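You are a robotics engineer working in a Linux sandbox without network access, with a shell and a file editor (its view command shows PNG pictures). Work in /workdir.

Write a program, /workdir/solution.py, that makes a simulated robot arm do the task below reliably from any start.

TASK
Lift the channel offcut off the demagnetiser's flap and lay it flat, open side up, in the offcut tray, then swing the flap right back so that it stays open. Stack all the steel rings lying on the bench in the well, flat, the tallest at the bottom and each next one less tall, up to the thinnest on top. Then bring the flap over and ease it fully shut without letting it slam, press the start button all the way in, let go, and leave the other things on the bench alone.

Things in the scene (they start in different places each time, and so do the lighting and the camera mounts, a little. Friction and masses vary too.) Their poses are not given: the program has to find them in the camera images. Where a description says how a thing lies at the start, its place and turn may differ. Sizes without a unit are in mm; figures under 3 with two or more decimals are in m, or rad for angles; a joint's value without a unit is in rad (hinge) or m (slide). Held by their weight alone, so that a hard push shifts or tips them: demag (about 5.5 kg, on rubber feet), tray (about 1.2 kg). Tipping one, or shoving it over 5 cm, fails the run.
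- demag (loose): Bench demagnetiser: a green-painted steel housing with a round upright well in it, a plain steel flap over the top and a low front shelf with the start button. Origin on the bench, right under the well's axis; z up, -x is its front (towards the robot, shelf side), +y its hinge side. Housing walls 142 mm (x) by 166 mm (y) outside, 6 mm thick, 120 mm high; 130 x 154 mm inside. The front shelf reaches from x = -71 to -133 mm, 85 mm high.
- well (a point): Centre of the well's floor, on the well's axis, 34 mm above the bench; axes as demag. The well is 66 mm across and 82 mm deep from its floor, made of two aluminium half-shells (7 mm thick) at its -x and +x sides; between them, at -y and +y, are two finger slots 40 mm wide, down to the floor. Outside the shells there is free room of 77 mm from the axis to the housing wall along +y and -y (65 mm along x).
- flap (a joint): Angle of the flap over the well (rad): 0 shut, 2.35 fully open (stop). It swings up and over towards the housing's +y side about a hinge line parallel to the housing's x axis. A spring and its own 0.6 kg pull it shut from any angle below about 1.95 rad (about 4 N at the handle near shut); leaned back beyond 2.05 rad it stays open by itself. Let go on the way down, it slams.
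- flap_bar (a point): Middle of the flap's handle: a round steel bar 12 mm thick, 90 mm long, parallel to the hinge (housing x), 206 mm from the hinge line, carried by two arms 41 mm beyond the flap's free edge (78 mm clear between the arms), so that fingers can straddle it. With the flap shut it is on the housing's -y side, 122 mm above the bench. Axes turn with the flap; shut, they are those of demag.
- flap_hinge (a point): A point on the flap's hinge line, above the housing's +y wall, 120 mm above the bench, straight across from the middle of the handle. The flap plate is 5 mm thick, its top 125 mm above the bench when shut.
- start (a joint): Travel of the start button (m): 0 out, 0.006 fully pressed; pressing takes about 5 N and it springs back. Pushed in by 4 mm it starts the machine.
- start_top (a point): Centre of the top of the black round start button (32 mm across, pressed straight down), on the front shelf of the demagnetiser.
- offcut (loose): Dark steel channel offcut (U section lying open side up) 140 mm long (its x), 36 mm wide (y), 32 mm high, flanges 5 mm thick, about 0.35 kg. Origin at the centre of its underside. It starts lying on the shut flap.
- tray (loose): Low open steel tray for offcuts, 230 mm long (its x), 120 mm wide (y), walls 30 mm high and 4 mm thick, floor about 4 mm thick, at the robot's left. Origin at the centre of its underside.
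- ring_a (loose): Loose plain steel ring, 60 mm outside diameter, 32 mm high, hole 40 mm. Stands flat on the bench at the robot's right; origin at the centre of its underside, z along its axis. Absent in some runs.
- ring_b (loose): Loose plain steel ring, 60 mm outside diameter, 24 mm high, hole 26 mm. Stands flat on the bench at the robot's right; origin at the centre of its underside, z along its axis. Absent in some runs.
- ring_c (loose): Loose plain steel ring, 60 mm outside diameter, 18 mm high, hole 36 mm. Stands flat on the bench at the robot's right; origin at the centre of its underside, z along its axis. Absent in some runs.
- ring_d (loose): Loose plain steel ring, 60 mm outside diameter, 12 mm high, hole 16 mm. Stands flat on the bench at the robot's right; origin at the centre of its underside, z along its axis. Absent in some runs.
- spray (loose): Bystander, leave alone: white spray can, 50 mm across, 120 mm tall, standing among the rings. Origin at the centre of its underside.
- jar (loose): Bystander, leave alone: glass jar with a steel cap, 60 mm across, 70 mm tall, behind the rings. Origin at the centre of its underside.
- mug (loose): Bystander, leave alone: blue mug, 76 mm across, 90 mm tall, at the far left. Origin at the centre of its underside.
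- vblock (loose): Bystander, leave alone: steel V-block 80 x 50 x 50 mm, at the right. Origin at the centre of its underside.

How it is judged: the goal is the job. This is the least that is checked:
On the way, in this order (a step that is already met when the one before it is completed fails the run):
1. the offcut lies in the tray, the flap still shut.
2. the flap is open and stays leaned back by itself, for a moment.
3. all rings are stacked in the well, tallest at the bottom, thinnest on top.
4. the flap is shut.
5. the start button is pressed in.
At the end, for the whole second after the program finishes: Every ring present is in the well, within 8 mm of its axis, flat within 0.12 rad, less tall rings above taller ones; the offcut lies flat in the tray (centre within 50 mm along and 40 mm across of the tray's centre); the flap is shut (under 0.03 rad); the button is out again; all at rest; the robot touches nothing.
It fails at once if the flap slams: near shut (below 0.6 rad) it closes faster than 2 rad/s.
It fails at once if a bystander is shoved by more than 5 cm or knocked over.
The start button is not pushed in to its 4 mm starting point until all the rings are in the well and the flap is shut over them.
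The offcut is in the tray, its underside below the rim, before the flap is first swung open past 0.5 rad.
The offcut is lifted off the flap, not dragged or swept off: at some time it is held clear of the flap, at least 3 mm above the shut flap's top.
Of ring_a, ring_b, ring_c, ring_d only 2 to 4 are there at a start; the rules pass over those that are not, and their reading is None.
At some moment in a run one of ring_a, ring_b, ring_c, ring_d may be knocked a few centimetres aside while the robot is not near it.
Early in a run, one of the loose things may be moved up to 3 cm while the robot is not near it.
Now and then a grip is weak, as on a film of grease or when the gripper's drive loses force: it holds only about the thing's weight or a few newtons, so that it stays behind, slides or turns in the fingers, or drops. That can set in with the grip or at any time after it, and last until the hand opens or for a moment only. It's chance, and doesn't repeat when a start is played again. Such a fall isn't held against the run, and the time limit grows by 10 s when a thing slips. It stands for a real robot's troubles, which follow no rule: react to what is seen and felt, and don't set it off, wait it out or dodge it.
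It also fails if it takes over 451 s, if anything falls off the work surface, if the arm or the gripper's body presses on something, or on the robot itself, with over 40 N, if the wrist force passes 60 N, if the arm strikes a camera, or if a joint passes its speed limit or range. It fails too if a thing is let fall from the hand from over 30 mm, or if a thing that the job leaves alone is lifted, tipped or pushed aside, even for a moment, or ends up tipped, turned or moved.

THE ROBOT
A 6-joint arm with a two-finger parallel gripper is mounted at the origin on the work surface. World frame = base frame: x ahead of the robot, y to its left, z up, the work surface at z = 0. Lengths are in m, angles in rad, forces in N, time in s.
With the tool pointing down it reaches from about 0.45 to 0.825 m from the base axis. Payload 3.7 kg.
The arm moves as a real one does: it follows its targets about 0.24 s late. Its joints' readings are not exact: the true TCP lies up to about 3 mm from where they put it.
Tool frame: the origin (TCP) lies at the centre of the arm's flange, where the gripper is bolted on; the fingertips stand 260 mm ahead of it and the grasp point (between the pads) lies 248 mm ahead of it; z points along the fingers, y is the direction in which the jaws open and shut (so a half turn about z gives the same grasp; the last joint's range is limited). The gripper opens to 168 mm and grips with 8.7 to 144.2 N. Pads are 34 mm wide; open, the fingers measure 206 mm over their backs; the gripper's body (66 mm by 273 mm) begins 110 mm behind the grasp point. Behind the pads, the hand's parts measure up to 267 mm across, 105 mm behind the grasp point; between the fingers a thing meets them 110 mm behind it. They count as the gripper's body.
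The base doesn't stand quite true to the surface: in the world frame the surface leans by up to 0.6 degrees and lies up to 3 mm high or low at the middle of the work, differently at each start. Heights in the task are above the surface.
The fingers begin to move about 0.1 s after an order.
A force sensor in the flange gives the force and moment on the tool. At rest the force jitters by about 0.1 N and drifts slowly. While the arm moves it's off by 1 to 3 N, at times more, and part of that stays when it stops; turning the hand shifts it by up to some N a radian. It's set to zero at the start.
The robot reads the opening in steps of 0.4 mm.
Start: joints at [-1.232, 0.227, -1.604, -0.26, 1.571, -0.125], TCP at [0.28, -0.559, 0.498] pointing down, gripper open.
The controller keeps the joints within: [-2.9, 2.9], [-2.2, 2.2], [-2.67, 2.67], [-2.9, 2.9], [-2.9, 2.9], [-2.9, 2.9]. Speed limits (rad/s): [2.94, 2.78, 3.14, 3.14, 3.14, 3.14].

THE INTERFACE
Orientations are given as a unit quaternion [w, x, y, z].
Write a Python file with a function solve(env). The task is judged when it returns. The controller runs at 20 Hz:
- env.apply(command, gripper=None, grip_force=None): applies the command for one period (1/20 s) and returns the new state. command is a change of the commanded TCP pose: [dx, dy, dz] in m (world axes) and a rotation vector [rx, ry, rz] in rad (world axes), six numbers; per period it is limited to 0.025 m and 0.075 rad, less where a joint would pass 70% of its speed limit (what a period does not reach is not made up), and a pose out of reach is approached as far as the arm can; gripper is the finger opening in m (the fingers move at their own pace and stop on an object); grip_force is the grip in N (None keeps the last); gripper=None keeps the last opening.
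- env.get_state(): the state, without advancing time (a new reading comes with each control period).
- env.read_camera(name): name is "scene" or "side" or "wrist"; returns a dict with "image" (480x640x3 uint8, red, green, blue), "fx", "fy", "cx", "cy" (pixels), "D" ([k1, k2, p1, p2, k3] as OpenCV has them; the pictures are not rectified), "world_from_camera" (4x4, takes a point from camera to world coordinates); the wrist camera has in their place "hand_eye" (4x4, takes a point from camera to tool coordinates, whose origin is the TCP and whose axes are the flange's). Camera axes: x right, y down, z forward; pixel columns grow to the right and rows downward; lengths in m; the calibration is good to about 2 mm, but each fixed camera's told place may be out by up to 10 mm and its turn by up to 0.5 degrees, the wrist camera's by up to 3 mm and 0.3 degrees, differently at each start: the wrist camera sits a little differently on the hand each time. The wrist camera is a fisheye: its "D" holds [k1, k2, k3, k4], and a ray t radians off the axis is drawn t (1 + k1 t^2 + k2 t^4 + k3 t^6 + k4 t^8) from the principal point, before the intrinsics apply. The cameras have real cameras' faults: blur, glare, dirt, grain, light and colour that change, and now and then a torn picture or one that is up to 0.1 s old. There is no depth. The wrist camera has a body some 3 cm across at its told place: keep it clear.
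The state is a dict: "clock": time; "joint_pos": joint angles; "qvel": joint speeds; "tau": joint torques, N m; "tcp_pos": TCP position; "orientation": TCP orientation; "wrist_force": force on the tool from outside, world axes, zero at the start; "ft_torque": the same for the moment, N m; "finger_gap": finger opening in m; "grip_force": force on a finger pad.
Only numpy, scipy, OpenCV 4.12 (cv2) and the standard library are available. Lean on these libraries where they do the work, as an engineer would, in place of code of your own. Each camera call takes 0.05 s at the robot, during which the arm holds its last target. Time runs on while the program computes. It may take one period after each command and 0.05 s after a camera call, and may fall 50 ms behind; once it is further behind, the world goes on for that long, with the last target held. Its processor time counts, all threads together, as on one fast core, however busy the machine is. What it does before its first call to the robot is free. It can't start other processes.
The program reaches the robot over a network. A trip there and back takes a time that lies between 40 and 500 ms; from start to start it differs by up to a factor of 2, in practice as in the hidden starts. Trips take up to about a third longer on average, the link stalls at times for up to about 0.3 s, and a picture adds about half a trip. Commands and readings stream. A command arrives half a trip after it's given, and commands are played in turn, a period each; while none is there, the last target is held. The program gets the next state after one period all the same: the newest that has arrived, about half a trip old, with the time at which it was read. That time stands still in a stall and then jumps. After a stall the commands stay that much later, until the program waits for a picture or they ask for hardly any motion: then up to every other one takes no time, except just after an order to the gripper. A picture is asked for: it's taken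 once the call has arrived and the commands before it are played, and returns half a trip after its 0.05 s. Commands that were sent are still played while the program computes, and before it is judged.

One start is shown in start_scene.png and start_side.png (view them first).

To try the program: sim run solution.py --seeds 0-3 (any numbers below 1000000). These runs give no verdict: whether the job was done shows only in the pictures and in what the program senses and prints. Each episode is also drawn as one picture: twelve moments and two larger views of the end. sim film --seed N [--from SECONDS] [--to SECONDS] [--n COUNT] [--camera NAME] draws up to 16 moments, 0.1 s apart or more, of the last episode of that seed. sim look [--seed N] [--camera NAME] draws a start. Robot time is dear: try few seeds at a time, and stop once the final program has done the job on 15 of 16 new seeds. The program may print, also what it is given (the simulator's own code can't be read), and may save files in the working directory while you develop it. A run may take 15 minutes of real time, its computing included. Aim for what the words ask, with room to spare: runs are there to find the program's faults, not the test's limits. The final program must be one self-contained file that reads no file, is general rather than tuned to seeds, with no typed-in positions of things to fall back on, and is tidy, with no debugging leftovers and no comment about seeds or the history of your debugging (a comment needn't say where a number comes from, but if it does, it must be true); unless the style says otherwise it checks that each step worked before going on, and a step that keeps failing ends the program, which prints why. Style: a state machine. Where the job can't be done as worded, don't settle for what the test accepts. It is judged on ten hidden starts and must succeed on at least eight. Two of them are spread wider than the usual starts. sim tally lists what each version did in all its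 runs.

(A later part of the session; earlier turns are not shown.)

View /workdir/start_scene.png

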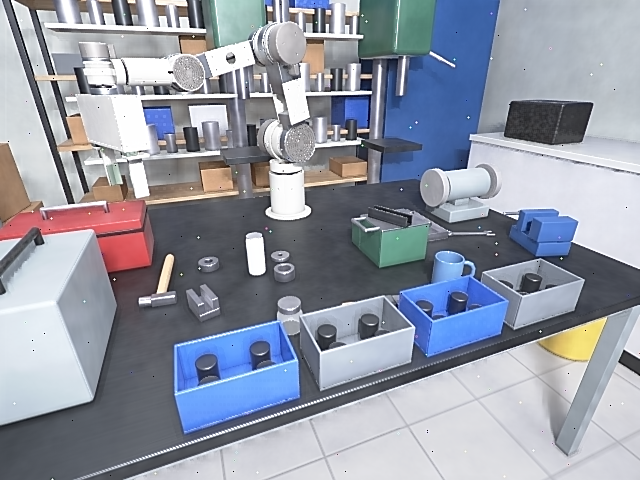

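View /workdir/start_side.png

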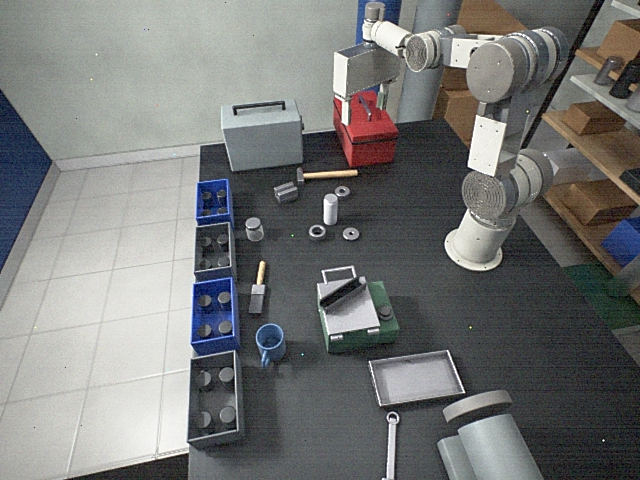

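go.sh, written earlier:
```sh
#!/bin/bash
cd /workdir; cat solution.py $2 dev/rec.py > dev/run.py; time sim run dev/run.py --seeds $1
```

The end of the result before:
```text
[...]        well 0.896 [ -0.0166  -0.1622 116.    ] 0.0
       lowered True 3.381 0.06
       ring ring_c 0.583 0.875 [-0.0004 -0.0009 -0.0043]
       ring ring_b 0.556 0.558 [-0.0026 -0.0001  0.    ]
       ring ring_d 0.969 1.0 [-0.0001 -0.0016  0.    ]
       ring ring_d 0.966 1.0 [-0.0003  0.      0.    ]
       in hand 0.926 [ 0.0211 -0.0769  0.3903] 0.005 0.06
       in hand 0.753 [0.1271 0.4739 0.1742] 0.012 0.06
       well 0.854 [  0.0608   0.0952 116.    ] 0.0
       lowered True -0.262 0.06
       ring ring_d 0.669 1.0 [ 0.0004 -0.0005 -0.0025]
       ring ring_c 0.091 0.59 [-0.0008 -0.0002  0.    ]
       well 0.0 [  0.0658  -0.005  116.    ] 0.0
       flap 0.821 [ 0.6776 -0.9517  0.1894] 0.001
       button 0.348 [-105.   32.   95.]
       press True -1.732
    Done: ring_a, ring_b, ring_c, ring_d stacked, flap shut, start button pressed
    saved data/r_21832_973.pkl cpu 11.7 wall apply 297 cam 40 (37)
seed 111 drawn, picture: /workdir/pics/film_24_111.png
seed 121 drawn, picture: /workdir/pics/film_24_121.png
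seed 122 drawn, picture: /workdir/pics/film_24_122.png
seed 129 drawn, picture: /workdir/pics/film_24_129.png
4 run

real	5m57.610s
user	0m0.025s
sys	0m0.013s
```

```bash
cd /workdir && cat -n solution.py | sed -n 1,650p
```

```bash
cd /workdir && cat dev/ld.py dev/ed.py dev/go.sh dev/rec.py; ls data | tail -30; sim tally | tail -40
```

```text
     1	"""Loads the bench demagnetiser with its rings and starts it.
     2	
     3	Everything is found with the wrist camera: outlines of the things are first
     4	searched for in pictures redrawn from above, then fitted to the edges in the
     5	pictures themselves. The job is the state machine in class Job.
     6	Lengths are in m, angles in rad, forces in N.
     7	"""
     8	from collections import Counter
     9	from enum import Enum, auto
    10	
    11	import cv2
    12	import numpy as np
    13	from scipy.optimize import least_squares, linear_sum_assignment
    14	from scipy.spatial.transform import Rotation
    15	
    16	cv2.setNumThreads(1)
    17	
    18	# ---------------------------------------------------------------- dimensions
    19	TIP = 0.260                    # flange to fingertips
    20	FINGER = 0.019                 # thickness of a finger with its pad
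    21	PAD_HALF = 0.017
    22	BODY_HALF = (0.033, 0.1365)    # gripper body, along tool x and y
    23	BODY_ABOVE_TIP = 0.122
    24	
    25	SHOULDER_Z, ARM_OFFSET = 0.3096, 0.078     # the arm's links, fitted to its joint and TCP readings
    26	WRIST_LINK, FLANGE_LINK = 0.2302, 0.0535
    27	EASY_STRETCH = 0.61            # shoulder to wrist; the elbow is straight at 0.66
    28	
    29	FLAP_TOP = 0.125
    30	HINGE_Y, HINGE_Z = 0.083, 0.120
    31	BAR_RADIUS = 0.206             # hinge line to the handle's axis
    32	FLAP_STOP = 2.35
    33	RIM_Z = 0.120
    34	SHELL_TOP = 0.116
    35	WELL_FLOOR = 0.034
    36	COLLAR_RADIUS, COLLAR_TOP = 0.0235, 0.095    # the collar round the button, measured in pictures
    37	BUTTON_TOP, BUTTON_TRAVEL = 0.109, 0.006
    38	
    39	OFFCUT_LENGTH, OFFCUT_HEIGHT = 0.140, 0.032
    40	TRAY_RIM, TRAY_FLOOR = 0.030, 0.004
    41	SPRAY, JAR = (0.025, 0.120), (0.030, 0.070)    # radius, height
    42	RING_RADIUS = 0.030
    43	RING_HEIGHT = {"ring_a": 0.032, "ring_b": 0.024, "ring_c": 0.018, "ring_d": 0.012}
    44	RING_HOLE = {"ring_a": 0.020, "ring_b": 0.013, "ring_c": 0.018, "ring_d": 0.008}    # radius
    45	
    46	# ---------------------------------------------------------------- choices
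    47	GRIP = 16.0                    # low enough for a held thing to slide before the wrist is overloaded
    48	OFFCUT_GRASP = 0.009           # fingertips above the underside of the thing gripped
    49	RING_GRASP = {"ring_a": 0.010, "ring_b": 0.008, "ring_c": 0.006, "ring_d": 0.0045}
    50	OFFCUT_OPENING, RING_OPENING = 0.166, 0.080
    51	CARRY_Z = 0.145                # underside of a carried ring: above the spray can and the housing
    52	TRIES = 4                      # setbacks of one kind that end the program
    53	
    54	
    55	# ---------------------------------------------------------------- geometry
    56	def frame(pos=(0, 0, 0), rotvec=(0, 0, 0)):
    57	    T = np.eye(4)
    58	    T[:3, :3] = cv2.Rodrigues(np.asarray(rotvec, float))[0]
    59	    T[:3, 3] = pos
    60	    return T
    61	
    62	
    63	def planar(x, y, z, yaw=0.0):
    64	    return frame((x, y, z), (0, 0, yaw))
    65	
    66	
    67	def shifted(pose, by):
    68	    return frame(by) @ pose
    69	
    70	
    71	def transform(T, points):
    72	    return np.asarray(points, float) @ T[:3, :3].T + T[:3, 3]
    73	
    74	
    75	def local(T, points):
    76	    return (np.asarray(points, float) - T[:3, 3]) @ T[:3, :3]
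    77	
    78	
    79	def yaw_of(T):
    80	    return np.arctan2(T[1, 0], T[0, 0])
    81	
    82	
    83	def nearest_half_turn(yaw, wanted):
    84	    """The one of yaw + k pi that is closest to wanted."""
    85	    return wanted + (yaw - wanted + np.pi / 2) % np.pi - np.pi / 2
    86	
    87	
    88	def box_distance(points, half):
    89	    """Distance in plan from points to a rectangle about the origin, negative inside."""
    90	    beyond = np.abs(points[..., :2]) - half
    91	    return np.linalg.norm(np.maximum(beyond, 0), axis=-1) + np.minimum(beyond.max(-1), 0)
    92	
    93	
    94	# An outline is an array (n, 2, 3) of short edge pieces. Seen from above, a
    95	# piece has the face it bounds on its left.
    96	def line(a, b, step=0.004):
    97	    n = max(1, round(np.linalg.norm(np.subtract(b, a)) / step))
    98	    points = np.linspace(a, b, n + 1)
    99	    return np.stack([points[:-1], points[1:]], 1)
   100	
   101	
   102	def polygon(corners, step=0.004):
   103	    corners = [(x, y, 0.0) for x, y in corners]
   104	    return np.concatenate([line(a, b, step) for a, b in zip(corners, corners[1:] + corners[:1])])
   105	
   106	
   107	def rectangle(x0, x1, y0, y1):
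   108	    return polygon([(x0, y0), (x1, y0), (x1, y1), (x0, y1)])
   109	
   110	
   111	def circle(radius, n=48):
   112	    a = np.linspace(0, 2 * np.pi, n + 1)
   113	    points = radius * np.c_[np.cos(a), np.sin(a), np.zeros(n + 1)]
   114	    return np.stack([points[:-1], points[1:]], 1)
   115	
   116	
   117	def with_opposite(outline):
   118	    return np.concatenate([outline, outline * (-1, -1, 1)])
   119	
   120	
   121	def grown(outline, by):
   122	    """The outline pushed outwards: blur makes a bright face look a little larger or smaller."""
   123	    outward = np.cross(outline[:, 1] - outline[:, 0], (0, 0, 1.0))
   124	    return outline + by * (outward / np.linalg.norm(outward, axis=1, keepdims=True))[:, None]
   125	
   126	
   127	def finger_outline(gap):
   128	    """The fingers' backs and tips on the camera's side, in tool coordinates."""
   129	    front, back = PAD_HALF + 0.0009, gap / 2 + FINGER    # in the pictures they are a little wider than the pads
   130	    one = np.concatenate([line((front, back, TIP - 0.050), (front, back, TIP - 0.006)),
   131	                          line((front, back - 0.002, TIP), (front, back - 0.009, TIP), 0.001)])
   132	    return np.concatenate([one, one * (1, -1, 1)])
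   133	
   134	
   135	def shell_outline():
   136	    """Top of the well's +x half-shell, which is made of four flat staves."""
   137	    angles = np.linspace(-0.92, 0.92, 5)
   138	    to_corner = 1 / np.cos((angles[1] - angles[0]) / 2)
   139	    return polygon([(r * to_corner * np.cos(a), r * to_corner * np.sin(a))
   140	                    for r, side in ((0.040, angles), (0.033, angles[::-1])) for a in side], 0.003)
   141	
   142	
   143	# Outlines of the things, each in a frame that lies in its top face.
   144	PLATE = rectangle(-0.071, 0.071, -0.083, 0.082)
   145	HANDLE = np.concatenate([rectangle(-0.045, 0.045, -0.129, -0.117), rectangle(-0.048, -0.040, -0.117, -0.085),
   146	                         rectangle(0.040, 0.048, -0.117, -0.085)])
   147	FRONT_SHELL = shell_outline()
   148	SHELLS = with_opposite(FRONT_SHELL)
   149	TRAY = rectangle(-0.115, 0.115, -0.060, 0.060)
   150	OFFCUT_SIDES = with_opposite(line((-0.068, -0.018, 0), (0.068, -0.018, 0)))
   151	OFFCUT_ENDS = with_opposite(line((0.070, -0.010, -0.027), (0.070, 0.010, -0.027), 0.002))    # of its floor
   152	OFFCUT = np.concatenate([OFFCUT_SIDES, OFFCUT_ENDS])
   153	RING_EDGE = circle(RING_RADIUS)
   154	HOLE_EDGE = {name: circle(radius, 32)[:, ::-1] for name, radius in RING_HOLE.items()}
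   155	RING = {name: np.concatenate([RING_EDGE, hole]) for name, hole in HOLE_EDGE.items()}
   156	
   157	
   158	# ---------------------------------------------------------------- pictures
   159	class View:
   160	    """A wrist camera picture and the pose of the flange when it was taken."""
   161	
   162	    def __init__(self, shot, tool, gap, hand_eye):
   163	        self.tool, self.gap, self.hand_eye = tool, gap, hand_eye
   164	        self.focal = np.array([shot["fx"], shot["fy"]])
   165	        self.centre = np.array([shot["cx"], shot["cy"]])
   166	        self.distortion = np.asarray(shot["D"], float)
   167	        image = cv2.GaussianBlur(shot["image"].astype(np.float32), (0, 0), 0.6)
   168	        self.grey = cv2.cvtColor(image, cv2.COLOR_RGB2GRAY)
   169	        red, green, blue = cv2.split(image)
   170	        self.green = green - (red + blue) / 2
   171	        self.redness = (red - np.maximum(green, blue)) / (red + 20)
   172	        self.free = self.free_of_hand()
   173	
   174	    @property
   175	    def position(self):
   176	        return (self.tool @ self.hand_eye)[:3, 3]
   177	
   178	    def project(self, points, hand_eye=None):
   179	        q = local(self.tool @ (self.hand_eye if hand_eye is None else hand_eye), points)
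   180	        r = np.hypot(q[..., 0], q[..., 1]) + 1e-12
   181	        t = np.arctan2(r, q[..., 2])
   182	        bent = t * np.polyval([*self.distortion[::-1], 1.0], t * t)
   183	        return q[..., :2] * (bent / r)[..., None] * self.focal + self.centre
   184	
   185	    def free_of_hand(self):
   186	        """Mask of the pixels that show neither the hand nor the lens's dark rim."""
   187	        def pixels(points):
   188	            return np.round(self.project(transform(self.tool, points))).astype(np.int32)
   189	
   190	        height, width = self.grey.shape
   191	        hand = np.zeros((height, width), np.uint8)
   192	        body = TIP - BODY_ABOVE_TIP
   193	        edge = pixels(np.linspace((BODY_HALF[0], -0.6, body), (BODY_HALF[0], 0.6, body), 120))
   194	        cv2.fillPoly(hand, [np.vstack([edge, [(width, height), (0, height)]])], 1)
   195	        finger, carriage = (PAD_HALF, FINGER, TIP), (0.030, 0.052, body + 0.007)
   196	        for half, thickness, end in (finger, carriage):
   197	            for side in (-1, 1):
   198	                box = [(x, side * (self.gap / 2 + y), z)
   199	                       for x in (-half, half) for y in (0.0, thickness) for z in (body, end)]
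   200	                cv2.fillConvexPoly(hand, cv2.convexHull(pixels(box)), 1)
   201	        lens = cv2.circle(np.zeros_like(hand), tuple(np.round(self.centre).astype(int)), 270, 1, -1)
   202	        return lens * (1 - cv2.dilate(hand, np.ones((5, 5), np.uint8)))
   203	
   204	    @staticmethod
   205	    def sample(image, uv):
   206	        uv = uv.astype(np.float32)
   207	        return cv2.remap(image, uv[..., 0], uv[..., 1], cv2.INTER_LINEAR)
   208	
   209	    def find_edges(self, pieces, reach, signed, masked):
   210	        """Looks up to reach pixels across each projected piece for an edge.
   211	
   212	        Returns the pixel found, the direction searched, a weight from 0 to 1 and
   213	        whether the piece is in sight. If signed, the bounded face must be the brighter."""
   214	        middle, along = pieces.mean(1), pieces[:, 1] - pieces[:, 0]
   215	        along = along / (np.linalg.norm(along, axis=1, keepdims=True) + 1e-9)
   216	        inward = np.c_[along[:, 1], -along[:, 0]]
   217	        offsets = np.arange(-reach - 1, reach + 1.01, 0.25)
   218	        rays = middle[:, None] + offsets[:, None] * inward[:, None]
   219	        profile = np.mean([self.sample(self.grey, rays + s * along[:, None]) for s in (-0.8, 0, 0.8)], 0)
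   220	        slope, offsets = profile[:, 6:] - profile[:, :-6], offsets[3:-3]
   221	        slope = slope if signed else np.abs(slope)
   222	        peaks = (slope[:, 1:-1] >= slope[:, :-2]) & (slope[:, 1:-1] > slope[:, 2:])
   223	        merit = peaks * slope[:, 1:-1] * np.exp(-0.5 * (offsets[1:-1] / reach) ** 2)
   224	        rows, best = np.arange(len(pieces)), merit.argmax(1) + 1
   225	        before, peak, after = (slope[rows, best + i] for i in (-1, 0, 1))
   226	        shift = np.clip(0.5 * (before - after) / np.minimum(before - 2 * peak + after, -1e-6), -1, 1)
   227	        found = middle + (offsets[best] + 0.25 * shift)[:, None] * inward
   228	        contrast = peak / (profile[rows, best + 3] + 15.0)
   229	        weight = np.clip((contrast - 0.04) / 0.16, 0, 1) * (merit.max(1) > 0)
   230	        seen = self.sample(self.free, middle[None])[0] > 0 if masked else np.ones(len(pieces), bool)
   231	        return found, inward, weight * seen, seen
   232	
   233	
   234	def fit_parts(parts, start, sigma, reaches):
   235	    """Fits parameters so that projected outlines fall on edges in the pictures.
   236	
   237	    parts lists (view, function from parameters to pieces in pixels, signed, masked);
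   238	    sigma says how far each parameter may be from start. Returns the parameters
   239	    and their support: the share of the pieces in sight that lie on an edge."""
   240	    start, sigma = np.asarray(start, float), np.asarray(sigma, float)
   241	    z = np.zeros(len(start))
   242	
   243	    def misses(z):
   244	        middle = np.concatenate([part[1](start + z * sigma).mean(1) for part in parts])
   245	        return ((middle - found) * normal).sum(1)
   246	
   247	    def residuals(step):
   248	        e, soft = miss + jacobian @ step, 0.25 * reach
   249	        return np.r_[np.sign(e) * soft * np.sqrt(weight * np.log1p((e / soft) ** 2)), z + step]
   250	
   251	    for reach in reaches:
   252	        edges = [view.find_edges(pixels(start + z * sigma), reach, signed, masked)
   253	                 for view, pixels, signed, masked in parts]
   254	        found, normal, weight, seen = (np.concatenate(column) for column in zip(*edges))
   255	        miss = misses(z)
   256	        jacobian = np.stack([(misses(z + 0.01 * unit) - miss) / 0.01 for unit in np.eye(len(z))], 1)
   257	        z = z + least_squares(residuals, np.zeros(len(z)), method="lm", xtol=1e-3, ftol=1e-4).x
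   258	    support = (weight * (np.abs(misses(z)) < 0.8)).sum() / max(seen.sum(), 0.3 * len(seen))
   259	    return start + z * sigma, support
   260	
   261	
   262	def fit_outline(views, outline, pose, sigma, signed=False, reaches=(3, 2, 1.5)):
   263	    """Refines pose, that of the outline's frame; returns it and its support.
   264	
   265	    sigma holds the leeway along and about the frame's own x, y and z."""
   266	    sigma = np.r_[sigma, 0.0004]
   267	    free = np.flatnonzero(sigma)
   268	
   269	    def expand(x):
   270	        full = np.zeros(7)
   271	        full[free] = x
   272	        return pose @ frame(full[:3], full[3:6]), full[6]
   273	
   274	    def model(x):
   275	        moved, growth = expand(x)
   276	        return transform(moved, grown(outline, growth))
   277	
   278	    parts = [(view, lambda x, view=view: view.project(model(x)), signed, True) for view in views]
   279	    x, support = fit_parts(parts, np.zeros(len(free)), sigma[free], reaches)
   280	    return expand(x)[0], support
   281	
   282	
   283	class Plan:
   284	    """Views redrawn from above on a level plane, and the edges they have in common there."""
   285	
   286	    def __init__(self, views, z, centre, half, cell=0.002):
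   287	        self.cell = cell
   288	        xs, ys = (c + np.arange(-h, h, cell) for c, h in zip(centre[:2], np.broadcast_to(half, 2)))
   289	        self.points = np.stack([*np.meshgrid(xs, ys, indexing="ij"), np.full((len(xs), len(ys)), z)], -1)
   290	        self.signed = np.zeros((len(xs), len(ys)), np.complex64)
   291	        self.unsigned = np.zeros_like(self.signed)
   292	        self.shade = np.zeros(self.signed.shape, np.float32)
< truncated lines 293-365 >
...ear(centre, radius))
   366	    pose, support = fit_outline(views, TRAY, pose, (0.004, 0.004, 0, 0, 0, 0.03))
   367	    trace("tray match", score, support)
   368	    return pose if score > 0.15 and support > 0.3 else None
   369	
   370	
   371	def find_offcut(views, z, centre, radius):
   372	    """The offcut lying on a bright surface at height z."""
   373	    top, floor = (Plan(views, z + height, centre, radius + 0.08) for height in (OFFCUT_HEIGHT, 0.005))
   374	
   375	    def score_at(yaw):
   376	        return (0.35 * top.match(OFFCUT_SIDES, yaw) + 0.2 * floor.match(OFFCUT_ENDS, yaw)
   377	                + 0.4 * np.minimum(floor.dark_channel(yaw), 1.5))
   378	
   379	    score, pose = top.best(score_at, ALL_TURNS, top.near(centre, radius))
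   380	    pose, support = fit_outline(views, OFFCUT, pose, (0.004, 0.004, 0, 0, 0, 0.05))
   381	    trace("offcut", score, support, pose[:3, 3], yaw_of(pose))
   382	    return pose if score > 0.45 and support > 0.4 else None
   383	
   384	
   385	def find_ring(views, name, top, radius, height_leeway=0.0):
   386	    """The named ring within radius of where its top is thought to be; also returns its score."""
   387	    plan = Plan(views, top[2], top, radius + 0.04, 0.0015)
   388	    score, pose = plan.best(lambda _: plan.match_ring(name), allowed=plan.near(top, radius))
   389	    pose, support = fit_outline(views, RING[name], pose, (0.003, 0.003, height_leeway, 0, 0, 0), True, (2, 2, 1.5))
   390	    trace("ring", name, score, support, pose[:3, 3] - top)
   391	    return (pose if score > 0.3 and support > 0.5 else None), score
   392	
   393	
   394	def find_rings(views, bench, centre, half, names):
   395	    """Those of the named rings that stand on the bench, as a dict from name to pose."""
   396	    plans = {name: Plan(views, bench + RING_HEIGHT[name], centre, half) for name in names}
   397	    grid = plans[names[0]]
   398	    scores = np.max([plan.match_ring(name) for name, plan in plans.items()], 0)
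   399	    scores *= grid.near(np.zeros(2), 0.86)
   400	    merits, tops = [], []
   401	    while len(merits) < 7:
   402	        score, spot = grid.best(lambda _: scores)
   403	        if score < 0.35:
   404	            break
   405	        scores[grid.near(spot[:3, 3], 0.045)] = 0
   406	        merits.append([])
   407	        tops.append([])
   408	        for name in names:
   409	            plan = plans[name]
   410	            start = plan.best(lambda _: plan.match_ring(name), allowed=plan.near(spot[:3, 3], 0.012))[1]
   411	            top, support = fit_outline(views, RING[name], start, (0.003, 0.003, 0.002, 0, 0, 0), True, (2, 2, 1.5))
   412	            merits[-1].append(support - ((top[2, 3] - start[2, 3]) / 0.018) ** 2)
   413	            tops[-1].append(top)
   414	        trace("spot", score, ['%s %.2f %.1f' % (n[-1], m, 1000 * (t[2, 3] - bench)) for n, m, t in zip(names, merits[-1], tops[-1])], spot[:3, 3])
   415	    gain = np.maximum(np.reshape(merits, (-1, len(names))) - 0.45, 0)
   416	    return {names[j]: tops[i][j] for i, j in zip(*linear_sum_assignment(gain, maximize=True)) if gain[i, j] > 0}
   417	
   418	
   419	def find_bystanders(views, bench, centre, half, rings):
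   420	    """The spray can and the jar, as (position of the top, radius)."""
   421	    found = []
   422	    for radius, height in (SPRAY, JAR):
   423	        plan = Plan(views, bench + height, centre, half)
   424	        # It takes two views to tell a top at this height from a ring lower down.
   425	        scores = plan.match(circle(radius), signed=True) * np.minimum(plan.cover / 1.5, 1)
   426	        for taken in [ring[:3, 3] for ring in rings.values()] + [top for top, _ in found]:
   427	            scores[plan.near(taken, 0.045)] = 0
   428	        score, pose = plan.best(lambda _: scores)
   429	        trace("bystander", score, pose[:3, 3])
   430	        if score > 0.3:
   431	            found.append((pose[:3, 3], radius))
   432	    return found
   433	
   434	
   435	def find_toolbox(views, bench, centre, half):
   436	    """Points that the red toolbox may fill at the height of the gripper's body, as (points, radius)."""
   437	    plan = Plan([], bench + 0.13, centre, half, 0.008)
   438	    red, seen = np.ones_like(plan.cover, bool), np.zeros_like(plan.cover, bool)
   439	    for view in views:
   440	        uv = view.project(plan.points)
   441	        visible = view.sample(view.free, uv) > 0
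   442	        red &= ~visible | (view.sample(view.redness, uv) > 0.35)
   443	        seen |= visible
   444	    solid = cv2.morphologyEx((red & seen).astype(np.uint8), cv2.MORPH_OPEN, np.ones((3, 3), np.uint8)) > 0
   445	    return [(plan.points[solid], 0.01)] if solid.any() else []
   446	
   447	
   448	def find_button(sightings):
   449	    """Where on the green shelf the button and its grey collar are, in the demagnetiser's frame, or None.
   450	
   451	    sightings lists (view, pose of the demagnetiser). Several are needed, as the hand shades the shelf."""
   452	    cell = 0.002
   453	    shelf = np.stack([*np.mgrid[-0.131:-0.072:cell, -0.078:0.079:cell]], -1)
   454	    shelf = np.dstack([shelf, np.full(shelf.shape[:2], COLLAR_TOP)])
   455	    green, grey, seen = np.zeros((3, *shelf.shape[:2]), np.float32)
   456	    for view, demag in sightings:
   457	        uv, eye = view.project(transform(demag, shelf)), local(demag, view.position)
   458	        past_flap = shelf[..., 0] + (eye[0] - shelf[..., 0]) * (FLAP_TOP - COLLAR_TOP) / (eye[2] - COLLAR_TOP) < -0.073
   459	        visible = past_flap & (view.sample(view.free, uv) > 0)
   460	        green += visible * view.sample(view.green, uv)
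   461	        grey += visible * (view.sample(view.grey, uv) + 5)
   462	        seen += visible
   463	    greenness, seen = green / np.maximum(grey, 1), (seen > 0).astype(np.float32)
   464	    radius = np.hypot(*np.mgrid[-16:17, -16:17]) * cell
   465	
   466	    def mean_over(zone):
   467	        total, count = (cv2.filter2D(image, -1, zone.astype(np.float32), borderType=cv2.BORDER_CONSTANT)
   468	                        for image in (greenness, seen))
   469	        return total / np.maximum(count, 1)
   470	
   471	    contrast = mean_over((radius > COLLAR_RADIUS) & (radius < COLLAR_RADIUS + 0.008)) - mean_over(radius < COLLAR_RADIUS)
   472	    contrast *= box_distance(shelf - (-0.102, 0, 0), (0.012, 0.06)) < 0
   473	    best = np.unravel_index(contrast.argmax(), contrast.shape)
   474	    trace("button", contrast[best], 1000 * shelf[best])
   475	    return np.r_[shelf[best][:2], BUTTON_TOP] if contrast[best] > 0.04 else None
   476	
   477	
   478	def calibrate(flap_views, finger_views, flap):
   479	    """Fits the camera's place on the hand and the shut flap's pose together.
   480	
   481	    Views with the hand turned show the camera's offset from the flange's axis,
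   482	    and the fingers show its distance from the fingertips."""
   483	    told = flap_views[0].hand_eye
   484	
   485	    def hand_eye(x):
   486	        return frame(x[7:10]) @ told @ frame(rotvec=x[10:13])
   487	
   488	    def plate(x):
   489	        return transform(flap @ frame(x[:3], x[3:6]), grown(PLATE, x[6]))
   490	
   491	    def fingers(view):
   492	        return transform(view.tool, finger_outline(view.gap))
   493	
   494	    parts = [(v, lambda x, v=v: v.project(plate(x), hand_eye(x)), False, True) for v in flap_views]
   495	    parts += [(v, lambda x, v=v: v.project(fingers(v), hand_eye(x)), False, False) for v in finger_views]
   496	    sigma = [0.01, 0.01, 0.005, 0.005, 0.005, 0.1, 0.0005, 0.002, 0.002, 0.002, 0.003, 0.003, 0.003]
   497	    x, support = fit_parts(parts, np.zeros(13), sigma, (5, 3, 2, 1.5))
   498	    trace("calibration", 1000 * x, support)
   499	    return hand_eye(x), flap @ planar(*x[:3], x[5]), support
   500	
   501	
   502	# ---------------------------------------------------------------- the arm
   503	PERIOD = 0.05
   504	DOWN = np.array([0.0, 0.0, -1.0])
   505	
   506	
   507	class Setback(Exception):
   508	    """A step did not work. resume is the state to go on from, None for the same one."""
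   509	
   510	    def __init__(self, why, resume=None):
   511	        super().__init__(why)
   512	        self.resume = resume
   513	
   514	
   515	def hand_pose(tip, yaw, roll=0.0):
   516	    """Pose of the fingertips, pointing down; roll points them towards the +y side of yaw."""
   517	    return planar(*tip, yaw) @ frame(rotvec=(np.pi + roll, 0, 0))
   518	
   519	
   520	def eased(duration):
   521	    """Fractions up to 1, one for each period, with a smooth start and stop."""
   522	    u = np.linspace(0, 1, int(duration / PERIOD) + 3)[1:]
   523	    return u * u * (3 - 2 * u)
   524	
   525	
   526	class Arm:
   527	    """Moves the frame between the fingertips, and takes the wrist camera's pictures."""
   528	
   529	    def __init__(self, env):
   530	        self.env = env
   531	        self.state = env.get_state()
   532	        self.target = self.pose
   533	        self.hand_eye = None
   534	
   535	    @property
   536	    def flange(self):
   537	        turn = Rotation.from_quat(self.state["orientation"], scalar_first=True)
   538	        return frame(self.state["tcp_pos"], turn.as_rotvec())
   539	
   540	    @property
   541	    def pose(self):
   542	        return self.flange @ frame((0, 0, TIP))
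   543	
   544	    @property
   545	    def gap(self):
   546	        return self.state["finger_gap"]
   547	
   548	    @property
   549	    def force(self):
   550	        return np.array(self.state["wrist_force"])
   551	
   552	    def step(self, pose=None, gap=None, grip=None):
   553	        pose = self.target if pose is None else pose
   554	        shift = transform(pose, (0, 0, -TIP)) - transform(self.target, (0, 0, -TIP))
   555	        turn = Rotation.from_matrix(pose[:3, :3] @ self.target[:3, :3].T).as_rotvec()
   556	        self.state = self.env.apply(np.r_[shift, turn], gripper=gap, grip_force=grip)
   557	        self.target = pose
   558	
   559	    def settle(self, tolerance=0.0004):
   560	        """Waits until the arm has caught up with its target; False if it does not."""
   561	        marks = [(0, 0, 0), (0.1, 0, -TIP)]
   562	        deadline = self.state["clock"] + 2.5
   563	        while self.state["clock"] < deadline:
   564	            if np.abs(transform(self.pose, marks) - transform(self.target, marks)).max() < tolerance:
   565	                return True
   566	            self.step()
   567	        return False
   568	
   569	    def glide(self, goal, speed=0.35, limit=None):
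   570	        """Sends a straight move. Given a limit, it breaks off and returns False
   571	        if the force changes by that much or the fingers lose what they hold."""
   572	        if abs(yaw_of(goal) - yaw_of(self.target)) > 3.0:    # the short way round is past the last joint's range
   573	            self.glide(hand_pose(self.target[:3, 3], (yaw_of(goal) + yaw_of(self.target)) / 2))
   574	        start, tare, gap = self.target, self.force, self.gap
   575	        shift = goal[:3, 3] - start[:3, 3]
   576	        turn = Rotation.from_matrix(start[:3, :3].T @ goal[:3, :3]).as_rotvec()
   577	        distance, angle = np.linalg.norm(shift), np.linalg.norm(turn)
   578	        duration = max(1.5 * distance / speed, np.sqrt(4 * distance), 1.5 * angle / 1.2, 1.1 * np.sqrt(angle))
   579	        for u in eased(duration):
   580	            self.step(shifted(start, u * shift) @ frame(rotvec=u * turn))
   581	            if limit and (np.linalg.norm(self.force - tare) > limit or self.gap < gap - 0.005):
   582	                return False
   583	        return True
   584	
   585	    def move(self, goal, speed=0.35, tolerance=0.0004):
   586	        """A straight move through free space, to rest at the goal."""
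   587	        for _ in range(3):
   588	            self.glide(goal, speed)
   589	            if self.settle(tolerance):
   590	                return
   591	            self.target = self.pose
   592	        raise Setback("the arm cannot reach its goal")
   593	
   594	    def rise_to(self, z, speed=0.2):
   595	        if self.target[2, 3] < z:
   596	            self.glide(shifted(self.target, (0, 0, z - self.target[2, 3])), speed)
   597	
   598	    def mean_force(self):
   599	        readings = []
   600	        for _ in range(4):
   601	            self.step()
   602	            readings.append(self.force)
   603	        return np.mean(readings, 0)
   604	
   605	    def creep(self, z, lead, limit, tare):
   606	        """Sinks until the force is limit away from tare (True) or the fingertips are at z (False).
   607	
   608	        The arm is stiff and its readings come late, so the target never runs
   609	        more than lead ahead of the last reading: that bounds the overshoot."""
   610	        start = self.target
   611	        distance, sent = start[2, 3] - z, 0.0
   612	        for _ in range(int((2.5 * distance / lead + 3.0) / PERIOD)):
   613	            done = start[2, 3] - self.pose[2, 3]
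   614	            if np.linalg.norm(self.force - tare) > limit:
   615	                self.glide(shifted(start, done * DOWN), 0.05)
   616	                return True
   617	            if done > distance - 0.3 * lead:
   618	                break
   619	            sent = max(sent, min(sent + 2 * lead * PERIOD, done + lead, distance))
   620	            self.step(shifted(start, sent * DOWN))
   621	        return False
   622	
   623	    def jaws(self, gap, wait=True):
   624	        """Opens or closes the fingers, and waits until they are at gap or have stopped on something."""
   625	        before = last = self.gap
   626	        since, deadline = self.state["clock"], self.state["clock"] + 3.0
   627	        self.step(gap=gap, grip=GRIP)
   628	        while wait and self.state["clock"] < deadline and abs(self.gap - gap) > 0.001:
   629	            self.step()
   630	            if abs(self.gap - last) > 0.0005 or abs(self.gap - before) < 0.002:
   631	                since, last = self.state["clock"], self.gap
   632	            elif self.state["clock"] - since > 0.35:
   633	                break
   634	
   635	    def look(self):
   636	        shot = self.env.read_camera("wrist")
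   637	        self.state = self.env.get_state()
   638	        if self.hand_eye is None:
   639	            self.hand_eye = np.array(shot["hand_eye"])
   640	        return View(shot, self.flange, self.gap, self.hand_eye)
   641	
   642	    def look_from(self, pose, speed=0.35):
   643	        self.move(pose, speed)
   644	        return self.look()
   645	
   646	
   647	# ---------------------------------------------------------------- planning
   648	def stretch(pose):
   649	    """Distance from the shoulder to the wrist with the fingertips at pose."""
   650	    last_joint = transform(pose, (0, 0, -TIP - FLANGE_LINK))
```

```text
import pickle,numpy as np,cv2,time
from scipy.spatial.transform import Rotation
def tool_of(s):
    w,x,y,z=s['orientation'];T=np.eye(4);T[:3,:3]=Rotation.from_quat([x,y,z,w]).as_matrix();T[:3,3]=s['tcp_pos'];return T
def load(f,View):
    sh=[c for c in pickle.load(open(f'data/{f}.pkl','rb'))[0] if c['name']=='wrist']
    he=sh[0]['hand_eye'].copy()
    return [mk(View,c,he) for c in sh]
def gam(i,g=0.6): return (255*(i/255.)**g).astype(np.uint8)
def draw(v,outs,S=4,size=None):
    uv=[v.project(o).mean(1) for o in outs]; a=np.concatenate(uv); c=(a.min(0)+a.max(0))/2
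    h=size or (a.max(0)-a.min(0)).max()/2+12; S=240/h
    M=np.array([[S,0,240-S*c[0]],[0,S,240-S*c[1]]])
    im=gam(cv2.warpAffine(v.colour[:,:,::-1].copy(),M,(480,480),flags=cv2.INTER_CUBIC))
    for u,col in zip(uv,[(0,0,255),(0,255,0),(255,0,255),(0,255,255)]*5):
        for p in u: cv2.circle(im,tuple(np.round((p*S+M[:,2])*4).astype(int)),4,col,-1,shift=2)
    return im
def sheet(ims,n=4,f='pics/m.png'):
    ims=list(ims)
    while len(ims)%n: ims.append(ims[0]*0)
    cv2.imwrite(f,np.vstack([np.hstack(ims[i:i+n]) for i in range(0,len(ims),n)]))
np.set_printoptions(precision=4,suppress=True,linewidth=200)
def loadr(f,View,final=True):
    sh=pickle.load(open(f,'rb'))[0]
    he=[c['he'] for c in sh if c.get('he') is not None][-1]
    return [mk(View,c,he) if c['name']=='wrist' else None for c in sh]
def ortho(v,T,z,cen,half,n=640):
    a=np.linspace(half,-half,n); X,Y=np.meshgrid(a+cen[0],a+cen[1],indexing='ij')
    P=np.stack([X,Y,X*0+z],-1)@T[:3,:3].T+T[:3,3]; uv=v.project(P).astype(np.float32)
    im=gam(cv2.remap(v.colour[:,:,::-1].copy(),uv[...,0],uv[...,1],cv2.INTER_CUBIC))
    for gx in np.arange(-.2,.2,.01):
        for gy in np.arange(-.2,.2,.01):
            cv2.circle(im,(round((half-gy+cen[1])/2/half*(n-1)),round((half-gx+cen[0])/2/half*(n-1))),2 if abs(gx)<1e-6 or abs(gy)<1e-6 else 1,(0,0,255),-1)
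    return im

def mk(View,c,he):
    v=View(c,tool_of(c['state']),c['state']['finger_gap'],he); v.colour=c['image']; v.t=c['state']['clock']; return v
import sys; sys.path.insert(0,'/workdir')
s=open('/workdir/solution.py').read()
def rep(a,b,n=1):
    global s
    assert s.count(a)==n,(s.count(a),a)
    s=s.replace(a,b)
def between(a,b,new):
    global s
    assert s.count(a)==1,(s.count(a),a)
    i=s.index(a); j=s.index(b,i); s=s[:i]+new+s[j:]
def save(): open('/workdir/solution.py','w').write(s)
#!/bin/bash
cd /workdir; cat solution.py $2 dev/rec.py > dev/run.py; time sim run dev/run.py --seeds $1


import pickle as _pk, os as _os, traceback as _tb, time as _tm
np.set_printoptions(precision=4,suppress=True,linewidth=200)
_solve=solve
class _Env:
    def __init__(s,e): s.e=e; s.shots=[]; s.log=[]; s.ta=s.tc=0
    def get_state(s): return s.e.get_state()
    def apply(s,c,gripper=None,grip_force=None):
        t=_tm.time(); st=s.e.apply(c,gripper=gripper,grip_force=grip_force); s.ta+=_tm.time()-t; s.log.append(dict(st,cmd=np.array(c),g=gripper)); return st
    def read_camera(s,n):
        t=_tm.time(); c=s.e.read_camera(n); s.tc+=_tm.time()-t; s.shots.append(dict(c,name=n,state=s.e.get_state(),he=getattr(s,'he',lambda:None)())); return c
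def solve(env):
    e=_Env(env); t=_tm.process_time()
    _i=Arm.__init__
    def init(a,en):
        _i(a,en); e.he=lambda:None if a.hand_eye is None else a.hand_eye.copy()
    Arm.__init__=init
    try: _solve(e)
    except BaseException: print(_tb.format_exc())
    Arm.__init__=_i
    f='data/r_%d_%d.pkl'%(int(_tm.time())%100000,_os.getpid()%1000); print('saved',f,'cpu %.1f wall apply %.0f cam %.0f (%d)'%(_tm.process_time()-t,e.ta,e.tc,len(e.shots)))
    _pk.dump((e.shots,e.log),open(f,'wb'))
p1_0.pkl
p1_1.pkl
p2.pkl
r_17246_303.pkl
r_18308_498.pkl
r_19006_936.pkl
r_19080_938.pkl
r_19111_937.pkl
r_19145_934.pkl
r_19772_456.pkl
r_19843_457.pkl
r_20020_460.pkl
r_20790_484.pkl
r_20792_487.pkl
r_20871_491.pkl
r_21237_721.pkl
r_21251_720.pkl
r_21305_725.pkl
r_21558_972.pkl
r_21706_970.pkl
r_21832_973.pkl
r_21836_974.pkl
versions 1-4: 5 runs
version 5, dev/run.py: 1 runs, on seeds 2; peak wrist force 16 N, highest fall 0 mm, largest shift of a thing to be left alone 0 mm
version 6, dev/run.py: 4 runs, on seeds 5-8; peak wrist force 19 N, highest fall 0 mm, largest shift of a thing to be left alone 0 mm
version 7, dev/run_t.py: 1 runs, on seeds 1; peak wrist force 18 N, highest fall 0 mm, largest shift of a thing to be left alone 0 mm
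version 8, dev/run_a.py: 2 runs, on seeds 1,7; peak wrist force 66 N, highest fall 117 mm, largest shift of a thing to be left alone 0 mm
version 9, dev/run_b.py: 1 runs, on seeds 5; peak wrist force 19 N, highest fall 114 mm, largest shift of a thing to be left alone 0 mm
version 10, dev/run_a.py: 1 runs, on seeds 131; peak wrist force 40 N, highest fall 0 mm, largest shift of a thing to be left alone 0 mm
version 11, dev/run.py: 1 runs, on seeds 112; peak wrist force 40 N, highest fall 0 mm, largest shift of a thing to be left alone 0 mm
version 12, dev/run_b.py: 1 runs, on seeds 5; peak wrist force 20 N, highest fall 0 mm, largest shift of a thing to be left alone 0 mm
version 13, dev/run_b.py: 1 runs, on seeds 5; peak wrist force 18 N, highest fall 20 mm, largest shift of a thing to be left alone 0 mm
version 14, dev/run_a.py: 1 runs, on seeds 131; peak wrist force 18 N, highest fall 23 mm, largest shift of a thing to be left alone 0 mm
version 15, dev/run.py: 1 runs, on seeds 112; peak wrist force 18 N, highest fall 0 mm, largest shift of a thing to be left alone 0 mm
version 16, dev/run.py: 4 runs, on seeds 111,121-122,129; peak wrist force 18 N, highest fall 0 mm, largest shift of a thing to be left alone 0 mm
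The program as it stands hasn't run.
```

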